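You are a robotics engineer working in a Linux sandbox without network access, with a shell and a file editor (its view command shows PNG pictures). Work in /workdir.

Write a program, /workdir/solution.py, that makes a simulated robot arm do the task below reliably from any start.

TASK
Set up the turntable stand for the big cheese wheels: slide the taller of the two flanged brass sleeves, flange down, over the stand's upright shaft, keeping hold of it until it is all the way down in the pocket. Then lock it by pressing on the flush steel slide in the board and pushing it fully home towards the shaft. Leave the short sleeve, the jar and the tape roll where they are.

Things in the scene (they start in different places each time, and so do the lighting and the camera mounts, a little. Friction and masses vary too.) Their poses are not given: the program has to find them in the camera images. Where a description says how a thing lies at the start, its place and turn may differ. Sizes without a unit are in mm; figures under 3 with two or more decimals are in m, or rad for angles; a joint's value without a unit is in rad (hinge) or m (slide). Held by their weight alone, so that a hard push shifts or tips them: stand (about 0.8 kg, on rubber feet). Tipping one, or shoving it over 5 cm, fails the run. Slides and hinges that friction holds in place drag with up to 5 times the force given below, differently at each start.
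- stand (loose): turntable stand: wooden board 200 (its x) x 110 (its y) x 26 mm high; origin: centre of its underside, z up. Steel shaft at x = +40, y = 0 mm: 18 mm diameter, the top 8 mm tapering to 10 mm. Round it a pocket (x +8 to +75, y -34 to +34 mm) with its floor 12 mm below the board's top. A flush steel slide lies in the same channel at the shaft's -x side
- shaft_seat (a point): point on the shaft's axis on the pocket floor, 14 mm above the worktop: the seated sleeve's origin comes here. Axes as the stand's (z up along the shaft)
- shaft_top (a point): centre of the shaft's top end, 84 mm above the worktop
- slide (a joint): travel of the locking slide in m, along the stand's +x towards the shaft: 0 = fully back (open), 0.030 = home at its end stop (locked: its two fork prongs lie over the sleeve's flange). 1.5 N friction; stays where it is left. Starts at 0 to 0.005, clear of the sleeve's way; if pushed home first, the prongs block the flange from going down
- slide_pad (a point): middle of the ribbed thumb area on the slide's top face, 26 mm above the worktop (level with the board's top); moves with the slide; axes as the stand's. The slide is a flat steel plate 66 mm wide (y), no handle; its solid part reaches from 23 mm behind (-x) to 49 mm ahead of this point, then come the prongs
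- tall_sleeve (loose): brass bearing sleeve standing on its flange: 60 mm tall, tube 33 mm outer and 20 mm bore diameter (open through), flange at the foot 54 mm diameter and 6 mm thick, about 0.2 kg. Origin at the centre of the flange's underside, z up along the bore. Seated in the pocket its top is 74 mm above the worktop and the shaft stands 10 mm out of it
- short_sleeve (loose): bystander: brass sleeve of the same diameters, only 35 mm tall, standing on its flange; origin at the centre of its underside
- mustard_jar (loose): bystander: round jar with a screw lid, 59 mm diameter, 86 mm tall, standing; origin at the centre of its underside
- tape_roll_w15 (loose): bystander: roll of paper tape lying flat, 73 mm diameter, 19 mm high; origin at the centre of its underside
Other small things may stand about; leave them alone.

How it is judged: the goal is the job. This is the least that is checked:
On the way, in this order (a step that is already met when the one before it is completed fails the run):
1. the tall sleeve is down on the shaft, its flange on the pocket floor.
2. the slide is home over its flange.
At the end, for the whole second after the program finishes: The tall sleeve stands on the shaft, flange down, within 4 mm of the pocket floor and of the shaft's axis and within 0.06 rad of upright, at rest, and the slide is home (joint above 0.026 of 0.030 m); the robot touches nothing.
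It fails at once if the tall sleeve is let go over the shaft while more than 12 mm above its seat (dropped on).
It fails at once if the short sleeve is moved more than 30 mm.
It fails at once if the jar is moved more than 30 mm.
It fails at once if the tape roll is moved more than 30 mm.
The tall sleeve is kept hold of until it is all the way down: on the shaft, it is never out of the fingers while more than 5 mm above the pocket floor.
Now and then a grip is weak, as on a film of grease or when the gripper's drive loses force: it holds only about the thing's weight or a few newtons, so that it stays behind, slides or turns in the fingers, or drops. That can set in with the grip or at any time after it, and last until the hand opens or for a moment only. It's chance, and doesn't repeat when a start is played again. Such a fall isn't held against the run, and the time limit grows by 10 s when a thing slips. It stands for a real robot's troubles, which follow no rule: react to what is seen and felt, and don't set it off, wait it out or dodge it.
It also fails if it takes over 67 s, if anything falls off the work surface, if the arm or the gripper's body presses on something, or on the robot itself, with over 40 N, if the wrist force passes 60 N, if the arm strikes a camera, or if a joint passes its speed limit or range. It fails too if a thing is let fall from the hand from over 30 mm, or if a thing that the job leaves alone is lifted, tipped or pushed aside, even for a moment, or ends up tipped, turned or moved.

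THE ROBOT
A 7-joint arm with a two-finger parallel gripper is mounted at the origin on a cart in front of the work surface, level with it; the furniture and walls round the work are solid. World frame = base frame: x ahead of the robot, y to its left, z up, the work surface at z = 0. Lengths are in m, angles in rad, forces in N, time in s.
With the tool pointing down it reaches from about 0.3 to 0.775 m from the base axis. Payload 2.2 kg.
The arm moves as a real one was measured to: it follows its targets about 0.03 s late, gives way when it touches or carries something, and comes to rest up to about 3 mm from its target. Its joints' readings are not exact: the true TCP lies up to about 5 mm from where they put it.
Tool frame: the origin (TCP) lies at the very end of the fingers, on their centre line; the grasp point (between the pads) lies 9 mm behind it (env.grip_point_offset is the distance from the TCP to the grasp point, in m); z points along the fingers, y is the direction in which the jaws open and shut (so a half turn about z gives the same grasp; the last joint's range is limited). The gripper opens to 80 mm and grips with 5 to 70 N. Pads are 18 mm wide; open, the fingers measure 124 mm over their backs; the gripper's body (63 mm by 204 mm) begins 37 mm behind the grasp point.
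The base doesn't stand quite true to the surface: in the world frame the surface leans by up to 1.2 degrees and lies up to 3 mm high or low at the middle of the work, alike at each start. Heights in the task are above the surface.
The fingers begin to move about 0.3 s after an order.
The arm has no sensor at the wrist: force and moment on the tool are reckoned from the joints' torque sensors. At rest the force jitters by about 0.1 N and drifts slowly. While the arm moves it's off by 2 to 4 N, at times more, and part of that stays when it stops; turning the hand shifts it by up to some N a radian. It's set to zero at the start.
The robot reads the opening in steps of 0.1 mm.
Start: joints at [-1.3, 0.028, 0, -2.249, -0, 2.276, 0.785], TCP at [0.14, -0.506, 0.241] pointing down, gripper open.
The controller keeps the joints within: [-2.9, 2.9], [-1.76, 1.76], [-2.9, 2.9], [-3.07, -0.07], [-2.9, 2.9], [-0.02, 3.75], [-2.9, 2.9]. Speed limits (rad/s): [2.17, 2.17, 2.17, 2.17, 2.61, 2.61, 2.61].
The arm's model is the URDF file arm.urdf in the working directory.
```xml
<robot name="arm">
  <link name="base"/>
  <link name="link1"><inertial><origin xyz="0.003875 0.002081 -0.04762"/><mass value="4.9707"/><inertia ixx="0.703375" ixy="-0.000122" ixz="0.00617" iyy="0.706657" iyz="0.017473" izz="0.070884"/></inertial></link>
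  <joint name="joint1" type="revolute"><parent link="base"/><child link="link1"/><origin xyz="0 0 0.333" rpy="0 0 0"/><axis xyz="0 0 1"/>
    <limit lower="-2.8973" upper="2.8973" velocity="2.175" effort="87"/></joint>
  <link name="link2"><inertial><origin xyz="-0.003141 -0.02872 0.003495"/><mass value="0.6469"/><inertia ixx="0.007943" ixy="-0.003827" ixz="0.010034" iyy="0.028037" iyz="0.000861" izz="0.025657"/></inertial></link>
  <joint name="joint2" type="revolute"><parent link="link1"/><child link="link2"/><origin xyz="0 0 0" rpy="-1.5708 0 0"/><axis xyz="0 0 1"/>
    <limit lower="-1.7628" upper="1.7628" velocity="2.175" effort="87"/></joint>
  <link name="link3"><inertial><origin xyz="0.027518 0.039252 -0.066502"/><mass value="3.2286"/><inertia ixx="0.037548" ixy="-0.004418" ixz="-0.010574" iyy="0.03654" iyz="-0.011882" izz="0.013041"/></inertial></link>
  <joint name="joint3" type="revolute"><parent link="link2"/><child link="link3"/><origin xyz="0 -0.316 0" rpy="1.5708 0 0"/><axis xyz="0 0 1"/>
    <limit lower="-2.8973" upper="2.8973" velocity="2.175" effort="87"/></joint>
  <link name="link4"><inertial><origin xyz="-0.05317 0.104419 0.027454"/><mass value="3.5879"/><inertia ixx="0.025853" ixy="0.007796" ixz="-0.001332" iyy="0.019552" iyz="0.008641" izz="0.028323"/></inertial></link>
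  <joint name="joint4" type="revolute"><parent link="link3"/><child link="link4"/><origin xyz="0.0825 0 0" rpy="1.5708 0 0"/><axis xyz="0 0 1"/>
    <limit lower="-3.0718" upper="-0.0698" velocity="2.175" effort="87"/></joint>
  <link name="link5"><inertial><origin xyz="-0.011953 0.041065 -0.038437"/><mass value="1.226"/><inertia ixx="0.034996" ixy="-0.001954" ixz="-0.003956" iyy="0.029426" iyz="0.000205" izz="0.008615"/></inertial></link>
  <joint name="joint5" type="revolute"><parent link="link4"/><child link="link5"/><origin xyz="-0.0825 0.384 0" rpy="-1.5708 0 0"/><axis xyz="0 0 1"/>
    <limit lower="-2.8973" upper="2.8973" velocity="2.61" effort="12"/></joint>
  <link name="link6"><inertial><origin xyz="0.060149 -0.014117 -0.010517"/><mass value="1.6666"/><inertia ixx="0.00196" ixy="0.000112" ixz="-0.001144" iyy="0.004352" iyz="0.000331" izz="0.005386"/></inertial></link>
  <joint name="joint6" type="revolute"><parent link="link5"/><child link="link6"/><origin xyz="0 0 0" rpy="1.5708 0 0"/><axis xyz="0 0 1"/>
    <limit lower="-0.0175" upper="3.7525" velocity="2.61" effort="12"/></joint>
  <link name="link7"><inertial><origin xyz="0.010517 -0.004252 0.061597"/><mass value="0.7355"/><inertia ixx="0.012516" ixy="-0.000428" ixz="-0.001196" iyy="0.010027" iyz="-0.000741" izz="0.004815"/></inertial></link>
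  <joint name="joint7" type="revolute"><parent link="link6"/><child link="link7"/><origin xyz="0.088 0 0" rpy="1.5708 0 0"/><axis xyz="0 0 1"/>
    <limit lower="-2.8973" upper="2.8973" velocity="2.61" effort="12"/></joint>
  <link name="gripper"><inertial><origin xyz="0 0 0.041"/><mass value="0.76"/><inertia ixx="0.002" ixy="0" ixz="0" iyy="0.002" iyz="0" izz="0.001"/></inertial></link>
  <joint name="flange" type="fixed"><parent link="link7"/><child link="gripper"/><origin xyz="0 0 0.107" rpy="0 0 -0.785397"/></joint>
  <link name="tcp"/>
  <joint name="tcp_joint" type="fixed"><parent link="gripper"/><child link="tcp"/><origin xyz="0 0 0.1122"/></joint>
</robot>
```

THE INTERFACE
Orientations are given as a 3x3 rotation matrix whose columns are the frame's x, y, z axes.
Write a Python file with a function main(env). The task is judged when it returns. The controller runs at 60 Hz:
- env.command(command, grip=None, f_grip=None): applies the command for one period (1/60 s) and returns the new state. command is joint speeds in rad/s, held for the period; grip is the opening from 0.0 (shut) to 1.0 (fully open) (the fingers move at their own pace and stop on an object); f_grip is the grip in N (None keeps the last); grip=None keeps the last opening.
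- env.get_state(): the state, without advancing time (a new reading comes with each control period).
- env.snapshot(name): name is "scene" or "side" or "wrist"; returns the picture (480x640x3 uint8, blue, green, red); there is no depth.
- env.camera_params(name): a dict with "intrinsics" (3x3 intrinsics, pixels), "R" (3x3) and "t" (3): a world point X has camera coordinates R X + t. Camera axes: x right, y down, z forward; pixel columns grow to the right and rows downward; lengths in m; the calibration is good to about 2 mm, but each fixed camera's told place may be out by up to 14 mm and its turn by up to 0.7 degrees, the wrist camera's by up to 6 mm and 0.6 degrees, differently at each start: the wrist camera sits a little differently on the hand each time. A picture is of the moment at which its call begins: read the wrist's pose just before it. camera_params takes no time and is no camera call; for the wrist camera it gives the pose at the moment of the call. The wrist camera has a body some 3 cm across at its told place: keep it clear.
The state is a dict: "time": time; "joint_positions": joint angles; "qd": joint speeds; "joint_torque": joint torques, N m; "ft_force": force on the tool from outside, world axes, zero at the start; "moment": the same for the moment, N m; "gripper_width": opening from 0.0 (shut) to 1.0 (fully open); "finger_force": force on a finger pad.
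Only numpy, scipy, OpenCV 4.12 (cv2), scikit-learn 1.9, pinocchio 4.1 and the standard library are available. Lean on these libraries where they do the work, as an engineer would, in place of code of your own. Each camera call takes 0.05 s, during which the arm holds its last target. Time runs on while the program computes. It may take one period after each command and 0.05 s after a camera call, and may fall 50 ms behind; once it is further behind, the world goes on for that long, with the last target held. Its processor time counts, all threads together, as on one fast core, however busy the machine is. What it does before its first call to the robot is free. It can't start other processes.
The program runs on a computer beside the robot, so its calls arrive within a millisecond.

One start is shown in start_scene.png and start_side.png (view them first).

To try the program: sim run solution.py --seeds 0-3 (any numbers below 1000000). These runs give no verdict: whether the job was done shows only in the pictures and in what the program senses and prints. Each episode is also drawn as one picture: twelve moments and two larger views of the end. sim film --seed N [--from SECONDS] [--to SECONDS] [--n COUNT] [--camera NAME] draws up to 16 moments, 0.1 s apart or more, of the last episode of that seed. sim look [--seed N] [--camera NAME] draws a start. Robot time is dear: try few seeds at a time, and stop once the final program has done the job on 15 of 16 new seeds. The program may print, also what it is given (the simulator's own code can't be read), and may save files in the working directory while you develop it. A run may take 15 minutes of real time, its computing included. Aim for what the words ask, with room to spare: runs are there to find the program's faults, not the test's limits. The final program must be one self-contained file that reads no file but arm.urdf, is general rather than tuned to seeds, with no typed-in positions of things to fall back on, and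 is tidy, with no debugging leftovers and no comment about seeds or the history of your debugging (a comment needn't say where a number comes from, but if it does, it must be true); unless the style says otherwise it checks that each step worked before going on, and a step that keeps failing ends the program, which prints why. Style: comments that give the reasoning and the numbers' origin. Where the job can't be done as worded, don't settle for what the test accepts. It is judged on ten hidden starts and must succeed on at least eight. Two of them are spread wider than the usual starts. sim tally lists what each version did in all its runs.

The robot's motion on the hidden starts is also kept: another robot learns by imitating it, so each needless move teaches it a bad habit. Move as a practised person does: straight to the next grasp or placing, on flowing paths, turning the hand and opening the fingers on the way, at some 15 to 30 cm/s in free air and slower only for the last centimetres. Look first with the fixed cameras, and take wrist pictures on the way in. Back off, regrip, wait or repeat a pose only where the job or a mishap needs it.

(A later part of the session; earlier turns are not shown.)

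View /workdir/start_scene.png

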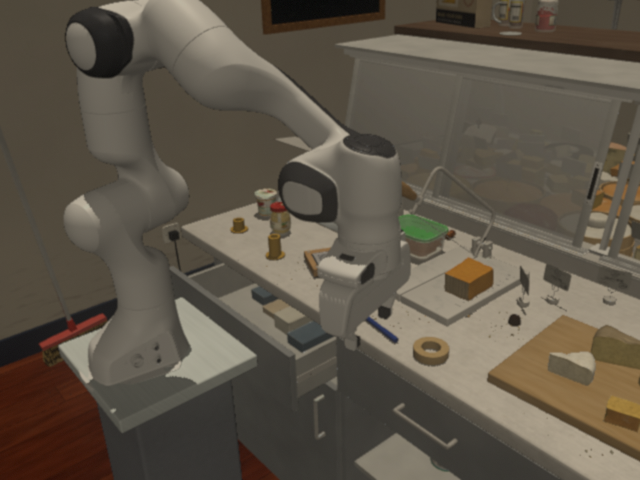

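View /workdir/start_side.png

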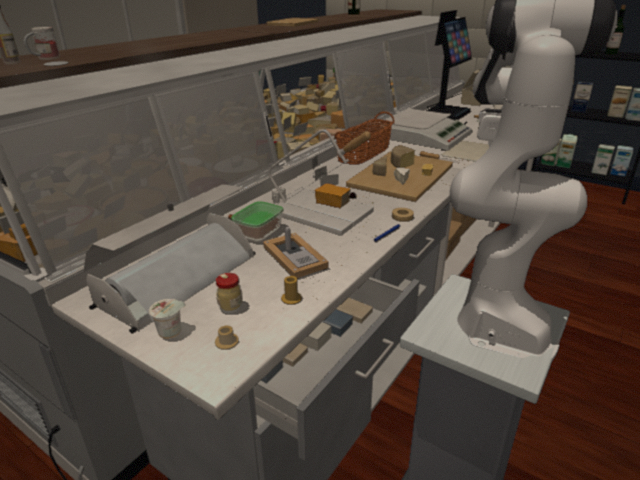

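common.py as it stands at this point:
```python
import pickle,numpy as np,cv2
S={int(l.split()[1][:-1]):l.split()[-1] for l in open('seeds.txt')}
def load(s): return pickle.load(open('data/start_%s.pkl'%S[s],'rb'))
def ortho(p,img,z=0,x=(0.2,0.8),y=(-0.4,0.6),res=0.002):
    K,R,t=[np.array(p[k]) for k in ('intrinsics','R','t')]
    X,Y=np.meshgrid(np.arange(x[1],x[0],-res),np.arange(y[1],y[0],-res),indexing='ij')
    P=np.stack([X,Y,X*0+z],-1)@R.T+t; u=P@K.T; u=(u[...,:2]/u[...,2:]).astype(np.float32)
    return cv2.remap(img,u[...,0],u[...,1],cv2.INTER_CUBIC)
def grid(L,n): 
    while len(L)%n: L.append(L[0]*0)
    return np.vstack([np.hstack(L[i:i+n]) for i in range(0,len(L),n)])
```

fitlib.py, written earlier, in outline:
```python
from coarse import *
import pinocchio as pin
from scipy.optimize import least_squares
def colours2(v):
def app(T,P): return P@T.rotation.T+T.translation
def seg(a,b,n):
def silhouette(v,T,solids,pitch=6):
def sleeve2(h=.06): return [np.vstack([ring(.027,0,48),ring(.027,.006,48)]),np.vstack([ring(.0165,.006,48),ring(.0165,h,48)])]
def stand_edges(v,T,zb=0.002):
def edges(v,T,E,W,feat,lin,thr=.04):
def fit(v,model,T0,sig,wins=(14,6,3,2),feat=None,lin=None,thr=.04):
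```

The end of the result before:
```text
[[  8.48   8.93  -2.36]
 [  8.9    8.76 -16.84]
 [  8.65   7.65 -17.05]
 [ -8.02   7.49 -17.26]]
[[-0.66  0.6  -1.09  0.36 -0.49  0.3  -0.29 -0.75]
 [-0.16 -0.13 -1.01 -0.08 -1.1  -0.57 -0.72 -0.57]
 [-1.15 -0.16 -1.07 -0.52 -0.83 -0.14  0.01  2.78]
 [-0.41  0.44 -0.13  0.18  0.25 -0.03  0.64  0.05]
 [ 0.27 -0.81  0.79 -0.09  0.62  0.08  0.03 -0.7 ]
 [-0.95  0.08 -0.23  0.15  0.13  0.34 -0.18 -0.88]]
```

```bash
cd /workdir; cat > t5.py <<'E'
from common import *; from fitlib import *
np.set_printoptions(precision=3,suppress=True,linewidth=150)
pics,log,_=pickle.load(open('data/c_%s.pkl'%S[9],'rb'))
def ray(i,u):
    v=View(*pics[i][3:]); d=v.R.T@np.linalg.solve(v.K,[u[0]/.7,u[1]/.7,1]); return [v.eye+d*(z-v.eye[2])/d[2] for z in (0.06,.09,.15)]
print(ray(9,(800-448,700-672))); print(ray(11,(1772-1344,850-672))); print(ray(5,(500-448,440-336)))
im=load(2)['side'][1]; v=View(*load(2)['side']); im=cv2.resize(im,None,fx=4,fy=4,interpolation=cv2.INTER_CUBIC)
for x in(.65,.7,.75,.8):
  for z in (0,.05,.1,.15):
    cv2.circle(im,tuple(np.int32(v.project(np.array([x,.53,z]))*4)),3,(0,0,255),-1)
cv2.imwrite('pics/a.png',im[700:1500,200:1200])
E
python t5.py
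```

View /workdir/pics/a.png

```text
[array([0.634, 0.257, 0.06 ]), array([0.625, 0.268, 0.09 ]), array([0.606, 0.291, 0.15 ])]
[array([0.631, 0.306, 0.06 ]), array([0.604, 0.32 , 0.09 ]), array([0.55 , 0.348, 0.15 ])]
[array([0.636, 0.173, 0.06 ]), array([0.626, 0.155, 0.09 ]), array([0.605, 0.118, 0.15 ])]
```

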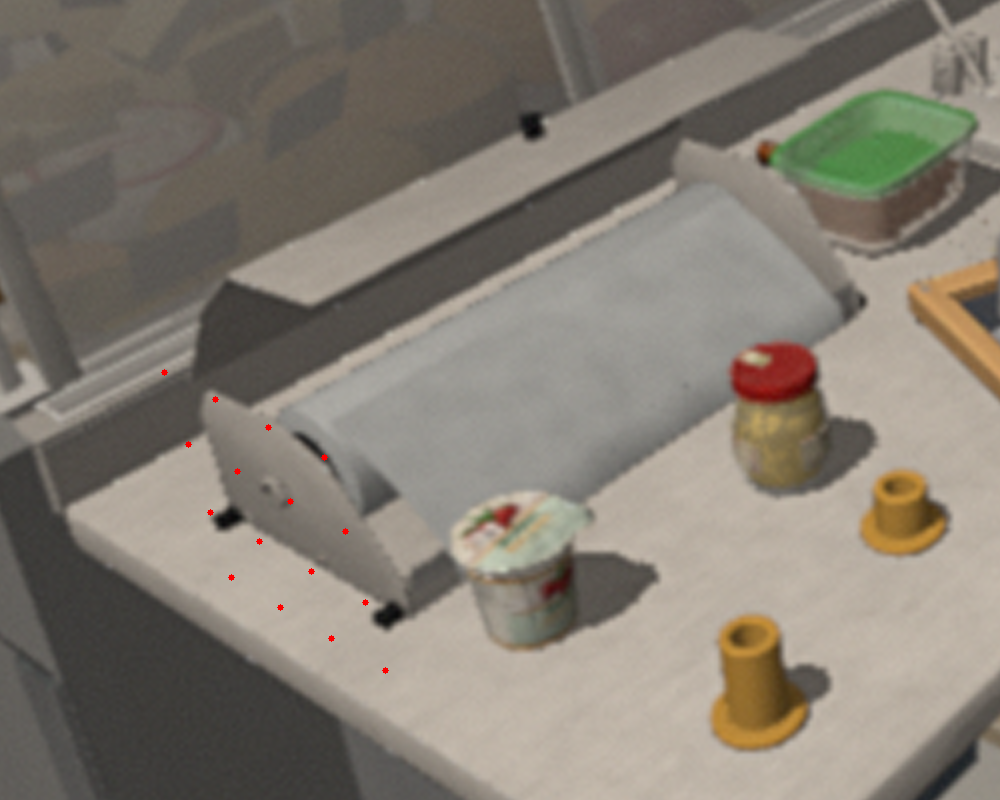

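```bash
cd /workdir; cat > t6.py <<'E'
from common import *; from fitlib import *
np.set_printoptions(precision=1,suppress=True,linewidth=150); L=[]
from scipy.signal import find_peaks
for s in (0,5,10,20):
  pics,log,(P,Sp,a)=pickle.load(open('data/p_%s.pkl'%S[s],'rb'))
  v=View(*pics[6][3:]); colours2(v); T=fit(v,stand_edges,pin.SE3(Rz(a),Sp),[.03,.03,.005,.01,.01,.1],(40,30,20,10,4,2))[0]
  x,y=np.meshgrid(np.arange(-110,110,.25),np.arange(-60,60,.25)); uv=v.project(app(T,np.stack([x,y,0*x+26],-1)*1e-3)).astype(np.float32)
  r=cv2.remap(v.img,uv,None,cv2.INTER_CUBIC); L.append(r); pr=np.log(r[200:280].mean((0,2))); print(x[0,find_peaks(-pr,prominence=.12)[0]], x[0,find_peaks(abs(np.gradient(pr)),height=.06)[0]][[0,1,2,-3,-2,-1]])
cv2.imwrite('pics/a.png',grid(L,2))
E
python t6.py
```

View /workdir/pics/a.png

```text
[-85.2 -73.  -69.  -65.  -60.8 -56.8 -52.8 -48.8  10.2  55.5  99.8] [-99.8 -73.8 -72.   50.   75.2 100.5]
[-84.  -71.8 -67.8 -63.8 -59.5 -55.5 -51.5 -47.5  -8.   12.   54.  102. ] [-85.8 -84.8 -83.   76.2 101.2 102.5]
[-82.8 -69.2 -65.2 -61.2 -57.  -53.  -49.  -45.   -5.8  10.5  55.  100.2] [-85.8 -85.  -80.2  60.   75.2 101. ]
[-83.  -70.5 -66.2 -62.2 -58.5 -54.2 -50.2 -46.2  -5.5  53.5 101.5] [-81.5 -80.8 -51.   75.5 100.5 103. ]
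```

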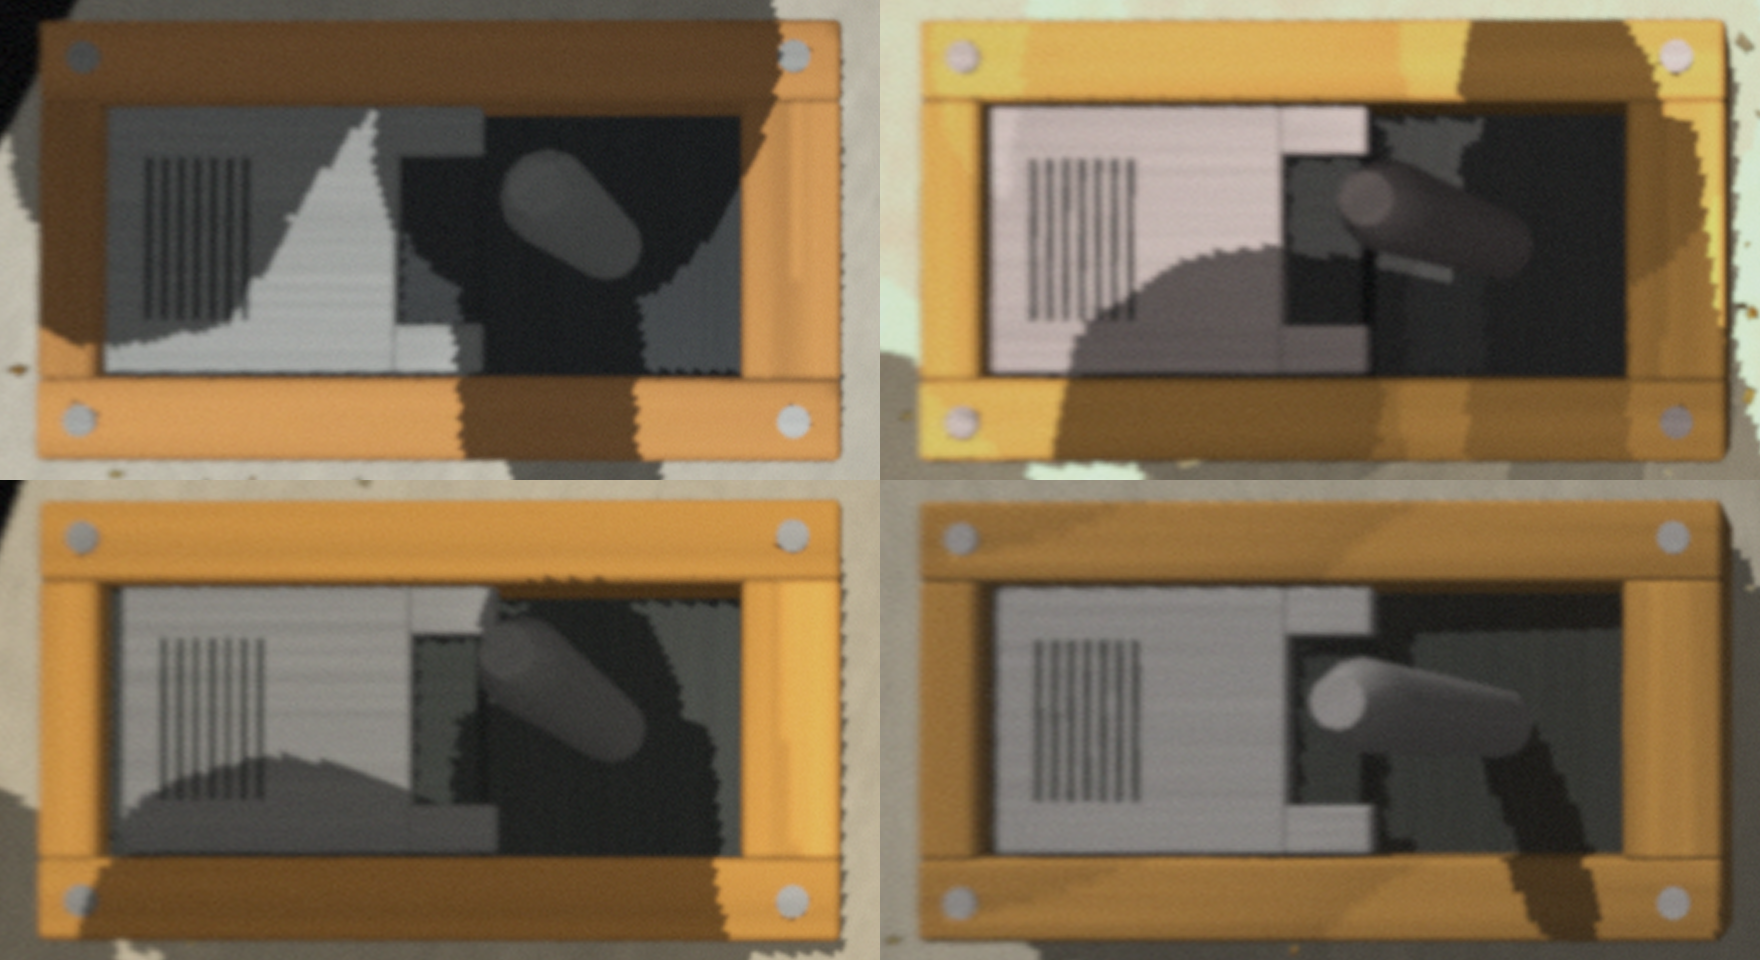

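```bash
cd /workdir; cat > solution.py <<'E'
"""Put the tall brass sleeve on the turntable stand's shaft and lock it with the slide.

The fixed cameras give rough places (good to a few cm). Wrist pictures taken on the way in
refine them by fitting the things' known outlines to colour edges. The held sleeve and the stand
are measured with the same camera, so its mounting error cancels where the fit is tight.
Contacts are made on force, and each step is confirmed by touch or by a picture.
"""
from functools import cached_property

import cv2
import numpy as np
import pinocchio as pin
from scipy.ndimage import gaussian_filter1d
from scipy.optimize import least_squares

cv2.setNumThreads(1)

MM = 1e-3
DT = 1 / 60
UP = np.array([0.0, 0.0, 1.0])

# Sizes from the task description. Points on the stand are in the stand's frame.
TALL, SHORT, JAR_HEIGHT = 60 * MM, 35 * MM, 86 * MM
TUBE_RADIUS, JAR_RADIUS = 16.5 * MM, 29.5 * MM
BOARD_TOP = 26 * MM
SEAT = np.array([40, 0, 14]) * MM
SHAFT_LENGTH = 70 * MM            # from the seat to the shaft's top
SLIDE_TRAVEL = 30 * MM
FULL_OPENING = 80 * MM
BODY_HALF = np.array([31.5, 102]) * MM

# Measured in wrist pictures.
PAD_OPEN_X = -61.5 * MM           # middle of the ribs with the slide fully back
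RIBS = np.arange(-3, 4) * 4 * MM  # seven dark ribs about that middle
BACK_OF_COUNTER = 0.65            # the counter's fixed kit (paper dispenser) starts at this x

GRIP_HEIGHT = 38 * MM     # fingertips above the flange's underside: the 18 mm pads lie wholly on
                          # the tube, and the gripper's body stays 84 mm above the worktop
GRIP_FORCE = 45.0         # some twenty times the sleeve's weight
PICK_OPENING = 60 * MM    # 13 mm of room on each side of the tube
CARRY_HEIGHT = 105 * MM   # flange above the worktop: 19 mm over the jar, 21 mm over the shaft
LOOK_HEIGHT = 0.15        # fingertips above the worktop for the first wrist picture of the sleeve
SPEED = 0.28              # m/s in free air
TRIES = 4


class Failure(Exception):
    """A step cannot be done; the message says why."""


# ---------------------------------------------------------------- geometry

def rot_z(angle):
    return pin.exp3(angle * UP)


def heading(rotation):
    return np.arctan2(rotation[1, 0], rotation[0, 0])


def wrap(angle):
    return (angle + np.pi) % (2 * np.pi) - np.pi


def placed(pose, points):
    return points @ pose.rotation.T + pose.translation


def turn_between(a, b):
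    """Rotation vector of the shortest turn from direction a to direction b."""
    return pin.log3(pin.Quaternion.FromTwoVectors(a, b).matrix())


def ring(radius, z, n=40):
    angle = np.arange(n) * 2 * np.pi / n
    return np.c_[radius * np.cos(angle), radius * np.sin(angle), np.full(n, z)]


def cylinder(radius, bottom, top):
    return np.vstack([ring(radius, bottom), ring(radius, top)])


def rectangle(x0, x1, half_y, z, nx=7, ny=4):
    """Points round a rectangle that is symmetric in y."""
    ys = np.linspace(-half_y, half_y, ny + 2)[1:-1]
    return np.array([(x, s * half_y, z) for x in np.linspace(x0, x1, nx) for s in (-1, 1)]
                    + [(x, y, z) for x in (x0, x1) for y in ys])


def square_grid(half, step):
    span = np.arange(-half, half + step / 2, step)
    return np.array([(x, y, 0.0) for x in span for y in span])


def reachable_grid(step):
    """Places on the worktop's plane that lie in front of the robot and within its reach."""
    x, y = np.meshgrid(np.arange(0.25, 0.8, step), np.arange(-0.7, 0.7, step))
    near = (np.hypot(x, y) > 0.28) & (np.hypot(x, y) < 0.82)
    return np.c_[x[near], y[near], np.zeros(near.sum())]


def sleeve_solids(height=TALL):
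    """Flange and tube as convex point sets, trimmed for the 1 mm bevels seen in the pictures."""
    return [cylinder(26.6 * MM, 2 * MM, 4.5 * MM), cylinder(16.3 * MM, 6 * MM, height - MM)]


JAR_LID = [cylinder(27 * MM, 72 * MM, JAR_HEIGHT)]
# The wood only: the board is bevelled and its lowest 5 mm are rubber feet and bevel.
BOARD = [np.array([(x, y, z) for x in (-99.7, 99.7) for y in (-54.7, 54.7) for z in (5, 25.3)]) * MM]


# ---------------------------------------------------------------- pictures

class View:
    """A picture with its camera's pose, and the colour maps drawn from it."""

    def __init__(self, image, intrinsics, camera):
        self.image, self.intrinsics, self.camera = image, np.asarray(intrinsics), camera

    def project(self, points):
        u = (points - self.camera.translation) @ (self.camera.rotation @ self.intrinsics.T)
        return u[..., :2] / u[..., 2:]

    def sample(self, layer, points):
        return pixels(layer, self.project(points))

    @cached_property
    def channels(self):
        """Blue, green and red, balanced on the greyer half of the picture (mostly worktop)."""
        patch = self.image[160:330:6, ::8].reshape(-1, 3).astype(np.float32) + 1
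        greyness = patch.min(1) / patch.max(1)
        white = np.median(patch[greyness >= np.median(greyness)], axis=0)
        smooth = cv2.GaussianBlur(self.image, (3, 3), 0.6)
        return [c.astype(np.float32) / w for c, w in zip(cv2.split(smooth), white)]

    @cached_property
    def saturation_hue(self):
        """Ratios of the channels, which shadows leave alone. Hue: 0 is red, 1 is yellow."""
        b, g, r = self.channels
        return np.clip((r - b) / np.maximum(r, 0.15), 0, 1), (g - b) / np.maximum(r - b, 0.02)

    @cached_property
    def warm(self):
        """About 0.8 on brass, 0.5 on the board's wood, 0 on grey things and the red floor."""
        saturation, hue = self.saturation_hue
        return saturation * np.clip((hue - 0.32) / 0.08, 0, 1) * (hue < 1.2)

    @cached_property
    def red(self):
        saturation, hue = self.saturation_hue
        return saturation * (hue < 0.25)

    @cached_property
    def tint(self):
        """Linear in the pixel values, so a blurred edge is steepest just where it truly lies."""
        b, g, r = self.channels
        return (r + g) / 2 - b

    @cached_property
    def dark(self):
        return -np.log(self.channels[1] + 0.03)


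def pixels(layer, uv):
    u = np.clip(np.rint(uv[..., 0]), 0, layer.shape[1] - 1).astype(int)
    v = np.clip(np.rint(uv[..., 1]), 0, layer.shape[0] - 1).astype(int)
    return layer[v, u]


def told_camera(env, name):
    params = env.camera_params(name)
    return params["intrinsics"], pin.SE3(np.array(params["R"]), np.array(params["t"])).inverse()


def fixed_view(env, name):
    return View(env.snapshot(name), *told_camera(env, name))


# ---------------------------------------------------------------- rough search (fixed cameras)

def silhouette_template(view, solids, place):
    """The solids' filled outline at that place, and the pixel of the template's corner."""
    hulls = [cv2.convexHull(view.project(s + place).astype(np.float32)) for s in solids]
    corners = np.vstack(hulls)[:, 0]
    low, high = np.floor(corners.min(0)).astype(int) - 4, np.ceil(corners.max(0)).astype(int) + 5
    fine = np.zeros((high - low)[::-1] * 4, np.uint8)
    for hull in hulls:
        cv2.fillConvexPoly(fine, np.rint((hull - low) * 4 + 1.5).astype(np.int32), 255)
    template = cv2.resize(fine, None, fx=0.25, fy=0.25, interpolation=cv2.INTER_AREA)
    return cv2.GaussianBlur(template.astype(np.float32), (3, 3), 0.8), low


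def standing_matches(view, layer, solids):
    """(correlation, place) of the solids standing on the worktop, best first."""
    size = np.array(layer.shape[::-1])
    places = reachable_grid(4 * MM)
    middle = view.project(places + solids[-1].mean(0))
    places = places[(pixels(layer, middle) > 0.22) & (middle > 0).all(1) & (middle < size).all(1)]
    cells = np.floor(places[:, :2] / 0.08) @ [100, 1]   # one template serves 8 cm of worktop
    matches = []
    for cell in np.unique(cells):
        group = places[cells == cell]
        template, corner = silhouette_template(view, solids, group.mean(0))
        corners = np.rint(view.project(group) - view.project(group.mean(0)) + corner).astype(int)
        low = np.maximum(corners.min(0), 0)
        high = np.minimum(corners.max(0) + template.shape[::-1], size)
        if (high - low >= template.shape[::-1]).all():
            window = layer[low[1]:high[1], low[0]:high[0]]
            score = pixels(cv2.matchTemplate(window, template, cv2.TM_CCOEFF_NORMED), corners - low)
            matches.append((score.max(), group[score.argmax()]))
    return sorted(matches, key=lambda match: -match[0])


def spot_tall_sleeve(view):
    """Best match of the tall outline where the short outline does not match better."""
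    short = standing_matches(view, view.warm, sleeve_solids(SHORT))
    for score, place in standing_matches(view, view.warm, sleeve_solids(TALL)):
        rival = max((s for s, p in short if np.linalg.norm(p - place) < 0.03), default=0)
        if score > max(rival, 0.8):     # clear views score over 0.85, other things under 0.8
            return score, place
    return None


def spot_jar(view):
    matches = standing_matches(view, view.red, JAR_LID)
    return matches[0] if matches and matches[0][0] > 0.7 else None


def fuse(views, spots):
    """One place from the cameras' (score, place) findings, or None if none saw the thing."""
    seen = [(view, *spot) for view, spot in zip(views, spots) if spot]
    if not seen:
        return None
    best = max(seen, key=lambda s: s[1])[2]
    weights, total = np.zeros((2, 2)), np.zeros(2)
    for view, _, place in seen:
        if np.linalg.norm(place - best) < 0.09:
            # A slanting view is some three times less sure along its line of sight than across.
            sight = (place - view.camera.translation)[:2]
            weight = np.eye(2) - 0.9 * np.outer(sight, sight) / (sight @ sight)
            weights += weight
            total += weight @ place[:2]
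    return np.r_[np.linalg.solve(weights, total), 0]


def match_board(view, places, yaws):
    """(score, pose) of the best fit of a wooden frame with steel inside and worktop outside."""
    wood = np.clip(view.warm / 0.3, 0, 1)
    frame = rectangle(-0.092, 0.09, 0.045, BOARD_TOP)
    channel = rectangle(-0.065, 0.03, 0.02, BOARD_TOP, 5, 1)
    above, below = (rectangle(-0.113, 0.113, 0.068, z) for z in (BOARD_TOP, 0))
    best = (-np.inf, None)
    for yaw in yaws:
        on, inside, high, low = (view.sample(wood, places[:, None] + points @ rot_z(yaw).T)
                                 for points in (frame, channel, above, below))
        score = on.mean(1) - (inside.mean(1) + np.minimum(high, low).mean(1)) / 2
        if score.max() > best[0]:
            best = (score.max(), pin.SE3(rot_z(yaw), places[score.argmax()]))
    return best


def spot_stand(view):
    """(score, pose) of the stand anywhere within reach."""
    places = reachable_grid(12 * MM)
    wood_round = view.sample(view.warm, places[:, None] + ring(0.07, BOARD_TOP, 12)) > 0.2
    places = places[(wood_round.mean(1) > 0.15) & (view.sample(view.warm, places + BOARD_TOP * UP) < 0.2)]
    if not len(places):
        return 0, None
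    _, pose = match_board(view, places, np.arange(-np.pi / 2, np.pi / 2, 0.15))
    score, pose = match_board(view, pose.translation + square_grid(12 * MM, 3 * MM),
                              heading(pose.rotation) + np.arange(-4, 5) * 0.035)
    # The pocket's end (+x) is darker than the slide's end.
    turned = pose * pin.SE3(rot_z(np.pi), np.zeros(3))
    pocket = rectangle(0.03, 0.065, 0.02, BOARD_TOP, 4, 2)
    return score, max(pose, turned, key=lambda p: view.sample(view.dark, placed(p, pocket)).mean())


# ---------------------------------------------------------------- fine fit (wrist camera)
# An outline is an array of (point, direction) pairs in the thing's frame, running clockwise
# round it in the picture.

def segment(a, b, n):
    a, b = np.asarray(a, float), np.asarray(b, float)
    along = (np.arange(n)[:, None] + 0.5) / n
    return np.stack([a + along * (b - a), np.tile(b - a, (n, 1))], axis=1)


def silhouette(view, pose, solids):
    """Outline of a union of convex solids, a point about every 6 pixels."""
    flat = [view.project(placed(pose, solid)).astype(np.float32) for solid in solids]
    hulls = [cv2.convexHull(uv, returnPoints=False)[:, 0] for uv in flat]
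    parts = []
    for k, (solid, uv, hull) in enumerate(zip(solids, flat, hulls)):
        part = np.vstack([segment(solid[i], solid[j], max(1, int(np.linalg.norm(uv[i] - uv[j]) / 6)))
                          for i, j in zip(hull, np.roll(hull, -1))])
        for other in set(range(len(solids))) - {k}:
            cover = flat[other][hulls[other]]
            part = part[[cv2.pointPolygonTest(cover, tuple(p), True) < -2
                         for p in view.project(placed(pose, part[:, 0]))]]
        parts.append(part)
    return np.vstack(parts)


def sleeve_outline(view, pose):
    return silhouette(view, pose, sleeve_solids())


def stand_outline(view, pose):
    """The wood's outer and inner border. Where a pocket wall shows, the wood ends at its foot."""
    x, y, _ = pose.actInv(view.camera.translation) / MM
    left, right, far = (14 if shows else 25.2 for shows in (y < 34, y > -34, x < 75))
    inner = [segment((68, 34, left), (20, 34, left), 10), segment((20, -34, right), (68, -34, right), 10),
             segment((75, -25, far), (75, 25, far), 12),
             segment((0, 34, 25), (-75, 34, 25), 12), segment((-75, -34, 25), (0, -34, 25), 12)]
    return np.vstack([silhouette(view, pose, BOARD), np.vstack(inner) * MM])


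def pads_outline(view, pose):
    """Border between the dark pads and the light fingers, wide open, in the tool's frame.

    The corners were triangulated from wrist pictures with a calibrated camera mount.
    """
    tip, barb = np.array([8.5, 48.9, -2.4]), np.array([8.9, 48.8, -16.8])
    front, back = np.array([8.6, 47.6, -17.0]), np.array([-8.0, 47.5, -17.3])
    right = np.vstack([segment(tip, barb, 14)[2:-2], segment(front, back, 14)[2:-2]]) * MM
    return np.vstack([right, right * [[1, -1, 1], [-1, 1, -1]]])


def outline_pixels(view, pose, outline):
    """The outline's pixels and outward normals."""
    at = view.project(placed(pose, outline[:, 0]))
    ahead = view.project(placed(pose, outline[:, 0] + 0.01 * outline[:, 1])) - at
    return at, ahead[:, ::-1] * [1, -1] / np.linalg.norm(ahead, axis=1, keepdims=True)


def best_shift(view, layer, pose, outline, shifts, gap):
    """The pose, shifted so that the layer is highest inside the outline and lowest outside it."""
    _, normal = outline_pixels(view, pose, outline)
    at = view.project(placed(pose, outline[:, 0]) + shifts[:, None])
    contrast = np.clip(pixels(layer, at - gap * normal) - pixels(layer, at + gap * normal), -0.7, 0.7)
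    return pin.SE3(pose.rotation, pose.translation + shifts[contrast.mean(1).argmax()])


def find_edges(layer, sharp, at, normal, reach):
    """Offset along each normal of the steepest fall in the layer, and whether it is a real one."""
    steps = np.arange(-reach - 3, reach + 3.1, 0.5)
    uv = (at[:, None] + normal[:, None] * steps[:, None]).astype(np.float32)
    fall, sharp_fall = (-np.gradient(cv2.remap(m, uv, None, cv2.INTER_LINEAR, borderMode=cv2.BORDER_REPLICATE),
                                     0.5, axis=1) for m in (layer, sharp))
    peak = (fall * (1 - 0.3 * abs(steps) / reach))[:, 6:-6].argmax(1)[:, None] + 6
    around = peak + np.arange(-4, 5)
    weight = np.take_along_axis(sharp_fall, around, 1) ** 2 + 1e-12
    return np.average(steps[around], 1, weight), np.take_along_axis(fall, peak, 1)[:, 0] > 0.03


def fit_outline(view, model, prior, sigma, reaches=(10, 4, 2), layers=None, hidden=None):
    """Fit a pose to the picture's edges; return it with the share of the outline that was found.

    sigma is the prior's spread (shift and turn, in the thing's frame), reaches are the search
    distances of successive rounds in pixels, and hidden is a polygon that covers the thing.
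    """
    layers = layers or (view.warm, view.tint)

    def pose_of(x):
        return prior * pin.SE3(pin.exp3(x[3:] * sigma[3:]), x[:3] * sigma[:3])

    x = np.zeros(6)
    for reach in reaches:
        outline = model(view, pose_of(x))
        at, normal = outline_pixels(view, pose_of(x), outline)
        shown = (at > 3).all(1) & (at < [636, 425]).all(1)    # the gripper's body covers the rest
        if hidden is not None:
            shown &= [cv2.pointPolygonTest(hidden, tuple(p), True) < -4 for p in at]
        offset, found = find_edges(*layers, at, normal, reach)
        use = shown & found
        if use.sum() < 12:
            return prior, 0.0
        points, edges, normal = outline[use, 0], (at + normal * offset[:, None])[use], normal[use]

        def misses(x):
            return ((view.project(placed(pose_of(x), points)) - edges) * normal).sum(1)

        def residuals(x):   # Cauchy loss on the edges, a plain Gaussian on the prior
            miss = misses(x) / (reach / 4)
            return np.r_[np.sign(miss) * np.sqrt(np.log1p(miss ** 2)) * reach / 4, x]

        x = least_squares(residuals, x, method="lm", xtol=1e-3, ftol=1e-3).x
    return pose_of(x), (abs(misses(x)) < 1.2).sum() / shown.sum()


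def spread(shift, lift, tilt, spin):
    return np.array([shift, shift, lift, tilt, tilt, spin])


def slide_position(view, stand):
    """The slide's travel, from where its ribs lie on the board; None if they do not show."""
    step = 0.25 * MM
    x, y = np.meshgrid(np.arange(-0.084, -0.006, step), np.arange(-0.016, 0.016, MM))
    uv = view.project(placed(stand, np.stack([x, y, np.full_like(x, BOARD_TOP)], -1)))
    strip = cv2.remap(view.dark, uv.astype(np.float32), None, cv2.INTER_LINEAR)
    lines = np.median(strip - gaussian_filter1d(strip, 2 * MM / step), axis=0)   # drops shadows
    span = np.arange(-0.018, 0.018, step)
    ribs = np.exp(-((span[:, None] - RIBS) / MM) ** 2).sum(1)
    ribs -= gaussian_filter1d(ribs, 2 * MM / step)
    score = cv2.matchTemplate(np.float32([lines]), np.float32([ribs]), cv2.TM_CCOEFF_NORMED)[0]
    return x[0, score.argmax()] - span[0] - PAD_OPEN_X if score.max() > 0.6 else None


# ---------------------------------------------------------------- the arm

def tool_frame(pose):
    """Tool frame of a pose (x, y, z, tilt about x, tilt about y, yaw); no tilt points down."""
    return pin.SE3(pin.exp3(np.r_[pose[3:5], 0]) @ rot_z(pose[5]) @ np.diag([1.0, -1, -1]), pose[:3].copy())


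def tool_pose(frame, near_yaw):
    tilt = turn_between(-UP, frame.rotation[:, 2])
    yaw = heading(pin.exp3(-tilt) @ frame.rotation)
    return np.r_[frame.translation, tilt[:2], near_yaw + wrap(yaw - near_yaw)]


def shift(vector):
    return np.r_[vector, 0, 0, 0]


class Stroke:
    """A change of pose that speeds up and slows down along half cosines, cruising in between."""

    def __init__(self, start, duration, change, ramp, bow):
        self.start, self.duration, self.change, self.bow = start, duration, change, bow
        self.ramp = min(ramp, duration / 2)
        self.end = start + duration

    def at(self, time):
        def ramped(t):
            t = max(t, 0)
            return t - self.ramp / 2 if t > self.ramp else (t - np.sin(np.pi * t / self.ramp) * self.ramp / np.pi) / 2

        t, span = time - self.start, self.duration - self.ramp
        done = (ramped(t) - ramped(t - span)) / span
        return done * self.change + 4 * done * (1 - done) * self.bow


class Arm:
    """Cartesian motion as a sum of overlapping strokes: corners round off by themselves, and a
    correction from a picture blends into the move that is under way."""

    JOINT_SPEED = 0.8 * np.array([2.17] * 4 + [2.61] * 3)

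    def __init__(self, env, model):
        self.env, self.model, self.data = env, model, model.createData()
        self.tcp = model.getFrameId("tcp")
        self.state = env.get_state()
        self.q = np.array(self.state["joint_positions"])
        self.base = tool_pose(self.frame, 0.0)
        self.strokes, self.clock = [], 0.0
        self.opening, self.grip_force = FULL_OPENING, GRIP_FORCE
        self.watch = None       # called after each period; raises to break a move off

    def forward(self, q):
        pin.framesForwardKinematics(self.model, self.data, q)
        return self.data.oMf[self.tcp].copy()

    @property
    def frame(self):
        return self.forward(np.array(self.state["joint_positions"]))

    @property
    def force(self):
        return np.array(self.state["ft_force"])

    @property
    def width(self):
        return self.state["gripper_width"] * FULL_OPENING

    @property
    def goal(self):
        return self.base + sum(stroke.change for stroke in self.strokes)

    @property
    def time_left(self):
        return max((stroke.end for stroke in self.strokes), default=self.clock) - self.clock

    def target(self, ahead=0.0):
        return self.base + sum(stroke.at(self.clock + ahead) for stroke in self.strokes)

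    def add(self, change, duration, delay=0.0, ramp=0.6, bow=0.0):
        self.strokes.append(Stroke(self.clock + delay, duration, change, ramp, bow))

    def move(self, change, speed=SPEED, delay=0.0, ramp=0.6, bow=0.0):
        """Add a stroke that cruises at that speed (and turns at up to 1 rad/s); give its duration."""
        cruise = max(np.linalg.norm(change[:3]) / speed, np.linalg.norm(change[3:]))
        duration = max(cruise + ramp, 2 * np.sqrt(cruise * ramp), 0.25) if cruise > ramp else max(2 * np.sqrt(cruise * ramp), 0.25)
        self.add(change, duration, delay, ramp, bow)
        return duration

    def brake(self, duration=0.1):
        """Drop the planned strokes and run out smoothly from the present speed."""
        here = self.target()
        run_out = (self.target(DT) - here) / DT * duration / 2
        self.base = here - run_out
        self.strokes = [Stroke(self.clock - duration, 2 * duration, 2 * run_out, duration, 0.0)]

    def solve(self, pose, q):
        """Damped Newton steps to the pose; the spare freedom keeps the elbow up (joint 3 at 0)."""
        wanted, q = tool_frame(pose), q.copy()
        for _ in range(2):
            frame = self.forward(q)
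            jacobian = pin.computeFrameJacobian(self.model, self.data, q, self.tcp, pin.LOCAL_WORLD_ALIGNED)
            error = np.r_[wanted.translation - frame.translation, pin.log3(wanted.rotation @ frame.rotation.T)]
            inverse = jacobian.T @ np.linalg.inv(jacobian @ jacobian.T + 1e-5 * np.eye(6))
            q += inverse @ error - (np.eye(7) - inverse @ jacobian)[2] * 0.03 * q[2]
        return np.clip(q, self.model.lowerPositionLimit + 0.03, self.model.upperPositionLimit - 0.03)

    def step(self):
        self.clock += DT
        self.base = self.base + sum(s.change for s in self.strokes if s.end <= self.clock)
        self.strokes = [s for s in self.strokes if s.end > self.clock]
        speeds = (self.solve(self.target(), self.q) - self.q) / DT
        speeds /= max(1.0, np.max(abs(speeds) / self.JOINT_SPEED))
        self.state = self.env.command(speeds, self.opening / FULL_OPENING, self.grip_force)
        self.q += speeds * DT
        if self.watch:
            self.watch()

    def run(self, until=lambda: False, seconds=None, leave=0.0):
        """Run for some seconds, or until the strokes have `leave` s left; True if `until` held."""
        end = self.clock + (self.time_left - leave if seconds is None else seconds)
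        while self.clock < end - 1e-9:
            self.step()
            if until():
                return True
        return False


# ---------------------------------------------------------------- the job

class Slipped(Exception):
    """The sleeve has left the fingers."""


class Job:
    def __init__(self, env, model):
        self.env, self.arm = env, Arm(env, model)
        self.intrinsics, camera = told_camera(env, "wrist")
        self.mount = self.arm.frame.inverse() * camera
        self.sleeve = self.stand = self.jar = None

    def say(self, text):
        print(f"{self.arm.state['time']:5.1f} s  {text}")

    # ---- looking

    def wrist_view(self):
        self.arm.state = self.env.get_state()
        return View(self.env.snapshot("wrist"), self.intrinsics, self.arm.frame * self.mount)

    def calibrate_wrist(self):
        """The finger pads are in every wrist picture: they tell where the camera really sits."""
        view = View(self.env.snapshot("wrist"), self.intrinsics, self.mount)
        tool = pin.SE3.Identity()
        shifts = np.vstack([square_grid(7 * MM, MM) + z * MM * UP for z in range(-7, 8)])
        tool = best_shift(view, view.dark, tool, pads_outline(view, tool), shifts, 3)
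        tool, support = fit_outline(view, pads_outline, tool, spread(2 * MM, 2 * MM, 0.004, 0.004),
                                    (4, 2), (view.dark, view.channels[1]))
        if support > 0.6:
            self.mount = tool.inverse() * self.mount
        self.say(f"DBG mount {tool.translation / MM} {support:.2f}")

    def survey(self):
        """Rough places of the tall sleeve, the jar and the stand from the fixed cameras."""
        views = [fixed_view(self.env, name) for name in ("side", "scene")]
        sleeves, jars = [spot_tall_sleeve(v) for v in views], [spot_jar(v) for v in views]
        sleeve = fuse(views, sleeves)
        if sleeve is None:
            raise Failure("neither fixed camera shows the tall sleeve standing on the worktop")
        self.sleeve = pin.SE3(np.eye(3), sleeve)
        for view, spot in zip(views, sleeves):
            score, self.stand = spot_stand(view)
            if score > 0.7:
                break
        else:
            raise Failure("neither fixed camera shows the stand")
        # A camera misplaces neighbours alike, so their places are taken relative to the sleeve.
        if spot:
            self.stand.translation += sleeve - spot[1]
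        offsets = [jar[1] - spot[1] for jar, spot in zip(jars, sleeves) if jar and spot]
        self.jar = sleeve + np.mean(offsets, axis=0) if offsets else fuse(views, jars)

    def see_standing_sleeve(self, view, search):
        guess = self.sleeve
        if search:
            guess = best_shift(view, view.warm, guess, sleeve_outline(view, guess),
                               square_grid(search, 4 * MM), 5)
        pose, support = fit_outline(view, sleeve_outline, guess, spread(0.01, 0.01, 0.005, 1e-4))
        self.say(f"DBG sleeve {pose.translation / MM} {(pose.translation - self.sleeve.translation) / MM} {support:.2f}")
        return pose if support > 0.7 else None

    def see_held_sleeve(self, view):
        """The sleeve's pose in the tool frame. It may have slid down or swung about the pads."""
        tool = self.arm.frame
        slides = np.array([(x, 0, z) for x in range(-6, 7, 2) for z in range(-10, 23, 2)]) * MM
        guess = tool * self.held
        guess = best_shift(view, view.warm, guess, sleeve_outline(view, guess), slides @ tool.rotation.T, 5)
        pose, support = fit_outline(view, sleeve_outline, guess, np.array([5 * MM, 5 * MM, 5 * MM, 0.005, 0.1, 1e-4]),
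                                    (16, 8, 4, 2))
        held = tool.inverse() * pose
        self.say(f"DBG held {held.translation / MM} {np.degrees(held.rotation[:2, 2])} {support:.2f}")
        return held if support > 0.6 else None

    def see_stand(self, view, search, sleeve):
        guess = self.stand
        if search:
            _, flat = match_board(view, guess.translation + square_grid(search, 6 * MM),
                                  heading(guess.rotation) + np.array([-0.1, 0, 0.1]))
            guess = pin.SE3(flat.rotation, flat.translation)
        hidden = cv2.convexHull(view.project(placed(sleeve, np.vstack(sleeve_solids()))).astype(np.float32))
        pose, support = fit_outline(view, stand_outline, guess, spread(0.01, 0.005, 0.008, 0.05), hidden=hidden)
        self.say(f"DBG stand {pose.act(SEAT + SHAFT_LENGTH * UP) / MM} {np.degrees(pose.rotation[:2, 2])} {heading(pose.rotation):.3f} {support:.2f}")
        if support < 0.5:
            return False
        self.stand = pose
        return True

    # ---- picking

    def stand_yaw(self):
        """Hand yaw with the jaws across the stand and the camera away from the robot."""
        return wrap(2 * heading(self.stand.rotation)) / 2

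    def pick_yaw(self):
        """The yaw nearest to the stand's at which the gripper's body is clear of tall things."""
        place = self.sleeve.translation

        def cost(yaw):
            crowding = max(0, place[0] + abs(rot_z(yaw)[0, :2]) @ BODY_HALF - BACK_OF_COUNTER)
            for thing, radius in ((self.jar, JAR_RADIUS), (self.stand.act(SEAT), 9 * MM)):
                if thing is not None:
                    outside = np.maximum(abs(rot_z(-yaw) @ (thing - place))[:2] - BODY_HALF, 0)
                    crowding += 2 * max(0, radius + 18 * MM - np.linalg.norm(outside))
            return crowding / (5 * MM) + abs(yaw - self.stand_yaw())

        return min(self.stand_yaw() + np.linspace(-1.6, 1.6, 65), key=cost)

    def grasp_pose(self, yaw):
        return np.r_[self.sleeve.translation + GRIP_HEIGHT * UP, 0, 0, yaw]

    def pick(self):
        arm, yaw = self.arm, self.pick_yaw()
        arm.opening = PICK_OPENING
        above = self.grasp_pose(yaw) + shift((LOOK_HEIGHT - GRIP_HEIGHT) * UP)
        # A straight line keeps the hand off the counter (and the wire cutter's raised handle)
        # until it nears the sleeve. It is bowed out only where it would cramp the arm.
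        line = np.linspace(arm.goal[:2], above[:2], 30)
        cramp = max(0, 0.35 - np.linalg.norm(line, axis=1).min())
        arm.move(above - arm.goal, bow=shift(np.r_[line.mean(0) / np.linalg.norm(line.mean(0)), 0]) * cramp)
        for leave in (0.35, 0.0):
            arm.run(leave=leave)
            seen = self.see_standing_sleeve(self.wrist_view(), 52 * MM)
            if seen is not None:
                break
        else:
            raise Failure("the wrist camera does not show the tall sleeve where it should be")
        if self.stand_is_rough:
            self.stand.translation += seen.translation - self.sleeve.translation
        self.sleeve = seen
        change = self.grasp_pose(yaw) - arm.goal
        arm.add(change * [1, 1, 0, 1, 1, 1], 0.6)
        arm.add(change * [0, 0, 1, 0, 0, 0], 1.35, ramp=0.7)
        arm.run(seconds=0.62)
        seen = self.see_standing_sleeve(self.wrist_view(), 0)
        if seen is not None:
            self.sleeve = seen
            arm.add(self.grasp_pose(yaw) - arm.goal, 0.4)
        rest = arm.force
        blocked = lambda: np.linalg.norm(arm.force - rest) > 12
        if arm.run(blocked, leave=0.3):
            arm.brake()
            return False
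        arm.opening = 0.0       # the fingers start 0.3 s after the order, as the hand arrives
        arm.run(lambda: arm.time_left <= 0 and arm.state["finger_force"] > 0.7 * GRIP_FORCE, seconds=1.2)
        self.say(f"DBG grip {arm.width / MM:.1f} {arm.state['finger_force']:.1f}")
        self.held = pin.SE3(np.diag([1.0, -1, -1]), GRIP_HEIGHT * UP)
        return abs(arm.width - 2 * TUBE_RADIUS) < 4 * MM

    # ---- fitting the sleeve

    def check_hold(self):
        if self.arm.width < 2 * TUBE_RADIUS - 5 * MM:
            raise Slipped

    def shaft_pose(self, height):
        """The hand's pose that puts the held sleeve on the shaft's axis, that high over the seat."""
        level = tool_frame(np.r_[0, 0, 0, 0, 0, self.stand_yaw()]).rotation
        turn = turn_between(level @ self.held.rotation[:, 2], self.stand.rotation[:, 2])
        rotation = pin.exp3(turn) @ level
        place = self.stand.act(SEAT + height * UP) - rotation @ self.held.translation
        return tool_pose(pin.SE3(rotation, place), self.arm.goal[5])

    def aim(self, search):
        view = self.wrist_view()
        held = self.see_held_sleeve(view)
        if held is not None:
            self.held = held
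        return self.see_stand(view, search, self.arm.frame * self.held) and held is not None

    def carry(self):
        arm = self.arm
        change = self.shaft_pose(CARRY_HEIGHT - SEAT[2]) - arm.goal
        arm.add(change * [0, 0, 1, 0, 0, 0], 0.9)
        arm.move(change * [1, 1, 0, 1, 1, 1], delay=0.42)
        arm.run(leave=0.4)
        if self.aim(48 * MM):
            self.stand_is_rough = False
            arm.add(self.shaft_pose(SHAFT_LENGTH + 8 * MM) - arm.goal, 0.7)
        arm.run()
        if not self.aim(48 * MM * self.stand_is_rough):
            raise Failure("the wrist camera does not show the stand and the held sleeve")

    def lower(self):
        arm, axis = self.arm, self.stand.rotation[:, 2]
        lag = shift(arm.target()[:3] - arm.frame.translation) * [1, 1, 0, 0, 0, 0]
        change = self.shaft_pose(SHAFT_LENGTH + 8 * MM) + lag - arm.goal
        self.say(f"DBG corr {change * 1e3} lag {lag[:2] / MM}")
        arm.add(change, 0.3)
        arm.add(shift(-axis * (SHAFT_LENGTH + 12 * MM)), 3.0, ramp=0.3)
        arm.add(shift(-axis * 0), 1.0)
        arm.strokes[-2] = Stroke(arm.clock, 2.3, shift(-axis * 50 * MM), 0.3, 0.0)
        arm.add(shift(-axis * 34 * MM), 0.9, delay=0.8, ramp=0.4)
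        rest = arm.force

        def pressed():
            push = arm.force - rest
            side = push - axis * (push @ axis)
            size = np.linalg.norm(side)
            if size > 4:
                arm.base = arm.base + shift(side / size * (size - 4) * 1.5 * MM * DT)
            return push @ axis > 7

        hit = arm.run(pressed)
        arm.brake(0.04)
        height = self.stand.actInv((arm.frame * self.held).translation) - SEAT
        self.say(f"DBG down {hit} {height / MM}")
        view = self.wrist_view()
        self.held = self.see_held_sleeve(view) or self.held
        height = self.stand.actInv((arm.frame * self.held).translation) - SEAT
        self.say(f"DBG down {hit} {height / MM}")
        return hit and height[2] < 3 * MM

    # ---- locking

    def lock(self, press, released):
        arm, stand = self.arm, self.stand
        ahead, axis = stand.rotation[:, 0], stand.rotation[:, 2]
        pad = stand.act(np.array([PAD_OPEN_X + 2 * MM, 0, BOARD_TOP]))
        change = np.r_[pad + 6 * MM * axis, 0, 0, arm.goal[5]] - arm.goal
        arm.add(change * [1, 1, 0, 1, 1, 1], 0.95)
        arm.add(change * [0, 0, 1, 0, 0, 0], 0.7, delay=0.35)
        arm.run(seconds=0.1)
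        arm.opening = 0.0
        arm.run(leave=0.3)
        rest = arm.force
        arm.add(shift(-axis * 22 * MM), 1.1, ramp=0.2)
        if not arm.run(lambda: (arm.force - rest) @ axis > press - 3):
            return False
        arm.brake(0.04)
        start = arm.frame.translation
        self.say(f"DBG touch {stand.actInv(start) / MM}")
        arm.add(shift(ahead * 42 * MM), 1.3, ramp=0.25)
        drag = []

        def at_stop():
            push = arm.force - rest
            arm.base = arm.base + shift(axis * (push @ axis - press) * 1.5 * MM * DT)
            travel, resistance = (arm.frame.translation - start) @ ahead, -push @ ahead
            if travel < 20 * MM:
                drag.append(resistance)
                return False
            return resistance > np.median(drag[-12:]) + 4.5 or travel > SLIDE_TRAVEL + 3 * MM

        hit = arm.run(at_stop)
        arm.brake(0.04)
        self.say(f"DBG stop {hit} {(arm.frame.translation - start) @ ahead / MM:.1f} drag {np.median(drag[-12:]):.1f}")
        arm.add(shift(axis * 80 * MM), 0.9)
        arm.run()
        view = self.wrist_view()
        seated = self.stand * pin.SE3(np.eye(3), SEAT)
        self.see_stand(view, 0, seated)
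        pose, support = fit_outline(view, sleeve_outline, seated, spread(0.005, 0.005, 0.005, 1e-4))
        self.say(f"DBG end {slide_position(view, self.stand)} {(self.stand.actInv(pose.translation) - SEAT) / MM} {support:.2f}")
        return True

    def run(self):
        arm = self.arm
        self.calibrate_wrist()
        self.survey()
        self.stand_is_rough = True
        if not self.pick():
            raise Failure("pick")
        arm.watch = self.check_hold
        self.carry()
        if not self.lower():
            raise Failure("lower")
        arm.watch = None
        arm.opening = 50 * MM
        arm.run(lambda: arm.width > 38 * MM, seconds=1.0)
        self.lock(16, True)


def main(env):
    np.set_printoptions(precision=1, suppress=True)
    model = pin.buildModelFromUrdf("arm.urdf")
    try:
        Job(env, model).run()
    except Failure as failure:
        print("Stopped:", failure)
E
cat > dev.py <<'E'
import sys,pickle,hashlib,numpy as np
sys.path.insert(0,'/workdir')
import solution
class Log:
    def __init__(s,env): s.e=env; s.L=[]; s.P=[]; s.grip_point_offset=env.grip_point_offset
    def command(s,c,g=None,f=None):
        st=s.e.command(c,g,f); s.L.append((st,np.array(c),g)); return st
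    def get_state(s): return s.e.get_state()
    def camera_params(s,n): return s.e.camera_params(n)
    def snapshot(s,n):
        st=s.e.get_state(); p=s.e.camera_params(n); im=s.e.snapshot(n); s.P.append((n,st,p,im)); return im
def main(env):
    h=hashlib.md5(np.array(env.camera_params('side')['t']).tobytes()).hexdigest()[:6]; print('id',h)
    e=Log(env)
    try: solution.main(e)
    finally: pickle.dump((e.L,e.P),open('data/r_%s.pkl'%h,'wb'))
E
cat > t7.py <<'E'
from common import *; import solution as so, pinocchio as pin, time
np.set_printoptions(precision=1,suppress=True)
m=pin.buildModelFromUrdf('arm.urdf')
class E:
    def __init__(s,D): s.D=D
    def get_state(s): return s.D['state']
    def camera_params(s,n): return s.D[n][0]
    def snapshot(s,n): return s.D[n][1]
for s in range(24):
    j=so.Job(E(load(s)),m); t=time.time(); print(s,end=' '); j.calibrate_wrist(); j.survey(); print('      ',j.sleeve.translation*1e3,j.stand.translation*1e3,j.jar*1e3,'%.2f %.2f %.2fs'%(j.stand_yaw(),j.pick_yaw(),time.time()-t))
E
python t7.py
```

```text
0   0.1 s  DBG mount [-2.5  2.1 -3.2] 1.00
       [497.2 431.2   0. ] [484.2  81.2   0. ] [603.2 299.2   0. ] -0.56 -0.56 1.27s
1   0.1 s  DBG mount [-1.6 -4.  -2.6] 1.00
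       [463.4 297.3   0. ] [498.4 -21.7   0. ] [583.4 241.3   0. ] 0.46 0.46 1.19s
2   0.1 s  DBG mount [-4.   0.6 -1.2] 1.00
       [438.2 446.4   0. ] [521.2  80.4   0. ] [578.2 276.4   0. ] -0.37 -0.37 1.28s
3   0.1 s  DBG mount [ 1.1  0.2 -3.8] 1.00
       [454.5 426.2   0. ] [529.5 -72.8   0. ] [598.5 310.2   0. ] 0.08 0.08 1.23s
4   0.1 s  DBG mount [1.6 0.  3.2] 1.00
       [460.7 488.3   0. ] [494.7  14.3   0. ] [568.7 352.3   0. ] -0.41 -0.41 1.25s
5   0.1 s  DBG mount [4.3 1.3 1.3] 1.00
       [428.5 226.9   0. ] [536.5 -38.1   0. ] [584.5 344.9   0. ] -0.22 -0.22 1.28s
6   0.1 s  DBG mount [ 0.8  1.8 -5.7] 1.00
       [470. 272.   0.] [523.  86.   0.] [602. 340.   0.] -0.04 -0.04 1.25s
7   0.1 s  DBG mount [ 0.8 -1.8 -3. ] 1.00
       [464.8 476.3   0. ] [522.8  31.3   0. ] [558.8 276.3   0. ] -0.33 -0.33 1.14s
8   0.1 s  DBG mount [-0.9 -2.3 -3. ] 1.00
       [448.5 191.6   0. ] [540.5 -61.4   0. ] [552.5 311.6   0. ] 0.23 0.23 1.17s
9   0.1 s  DBG mount [ 0.3  2.2 -3.2] 1.00
       [514.4 295.5   0. ] [515.4  73.5   0. ] [586.4 375.5   0. ] 0.37 0.37 0.90s
10   0.1 s  DBG mount [-3.1 -3.7  1.2] 1.00
       [411.2 419.9   0. ] [504.2  22.9   0. ] [615.2 335.9   0. ] -0.37 -0.37 0.97s
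11   0.1 s  DBG mount [-4.2  1.3 -0.1] 1.00
       [534.3 208.4   0. ] [547.3   9.4   0. ] [560.3 308.4   0. ] -0.52 -1.17 0.76s
12   0.1 s  DBG mount [ 2.6 -0.4 -5. ] 1.00
       [570.9 362.1   0. ] [527.9  14.1   0. ] [578.9 262.1   0. ] -0.34 -0.84 0.77s
13   0.1 s  DBG mount [ 0.3  2.7 -4.3] 1.00
       [498.  494.2   0. ] [533.    6.2   0. ] [564.  310.2   0. ] -0.12 -0.12 0.94s
14   0.1 s  DBG mount [-2.1  1.4 -2.6] 1.00
       [582. 316.   0.] [523.   5.   0.] [478. 168.   0.] 0.34 0.34 0.84s
15   0.1 s  DBG mount [ 2.  -5.3 -5.1] 1.00
       [483.2 168.7   0. ] [549.2   3.7   0. ] [593.2 256.7   0. ] -0.56 -0.31 1.09s
16   0.1 s  DBG mount [-2.3 -1.2 -5. ] 1.00
       [502. 356.   0.] [542. -23.   0.] [574. 308.   0.] -0.11 -0.21 0.74s
17   0.1 s  DBG mount [ 4.1 -1.2 -5.2] 1.00
       [407.9 169.3   0. ] [552.9 -48.7   0. ] [589.9 341.3   0. ] -0.14 -0.14 0.73s
18   0.1 s  DBG mount [-2.8  0.8 -5.8] 1.00
       [460.9 257.5   0. ] [526.9 -10.5   0. ] [584.9 311.5   0. ] -0.41 -0.41 0.94s
19   0.1 s  DBG mount [-1.4 -3.1 -1.7] 1.00
       [426.4 383.7   0. ] [524.4  55.7   0. ] [562.4 361.7   0. ] -0.45 -0.45 0.87s
20   0.1 s  DBG mount [ 1.2  0.3 -3.6] 1.00
       [414.7 324.1   0. ] [539.7  22.1   0. ] [620.7 216.1   0. ] 0.08 0.08 1.12s
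21   0.1 s  DBG mount [ 2.5 -0.1 -3.1] 1.00
       [480.6 245.2   0. ] [506.6  17.2   0. ] [562.6 293.2   0. ] -0.51 -0.06 1.19s
22   0.1 s  DBG mount [-1.8  0.6  0.2] 1.00
       [526. 272.   0.] [493.  -7.   0.] [470. 212.   0.] 0.15 0.55 1.12s
23   0.1 s  DBG mount [-0.4  0.3 -6.6] 1.00
       [494.8 435.9   0. ] [516.8  72.9   0. ] [588.8 301.9   0. ] -0.37 -0.37 1.19s
```

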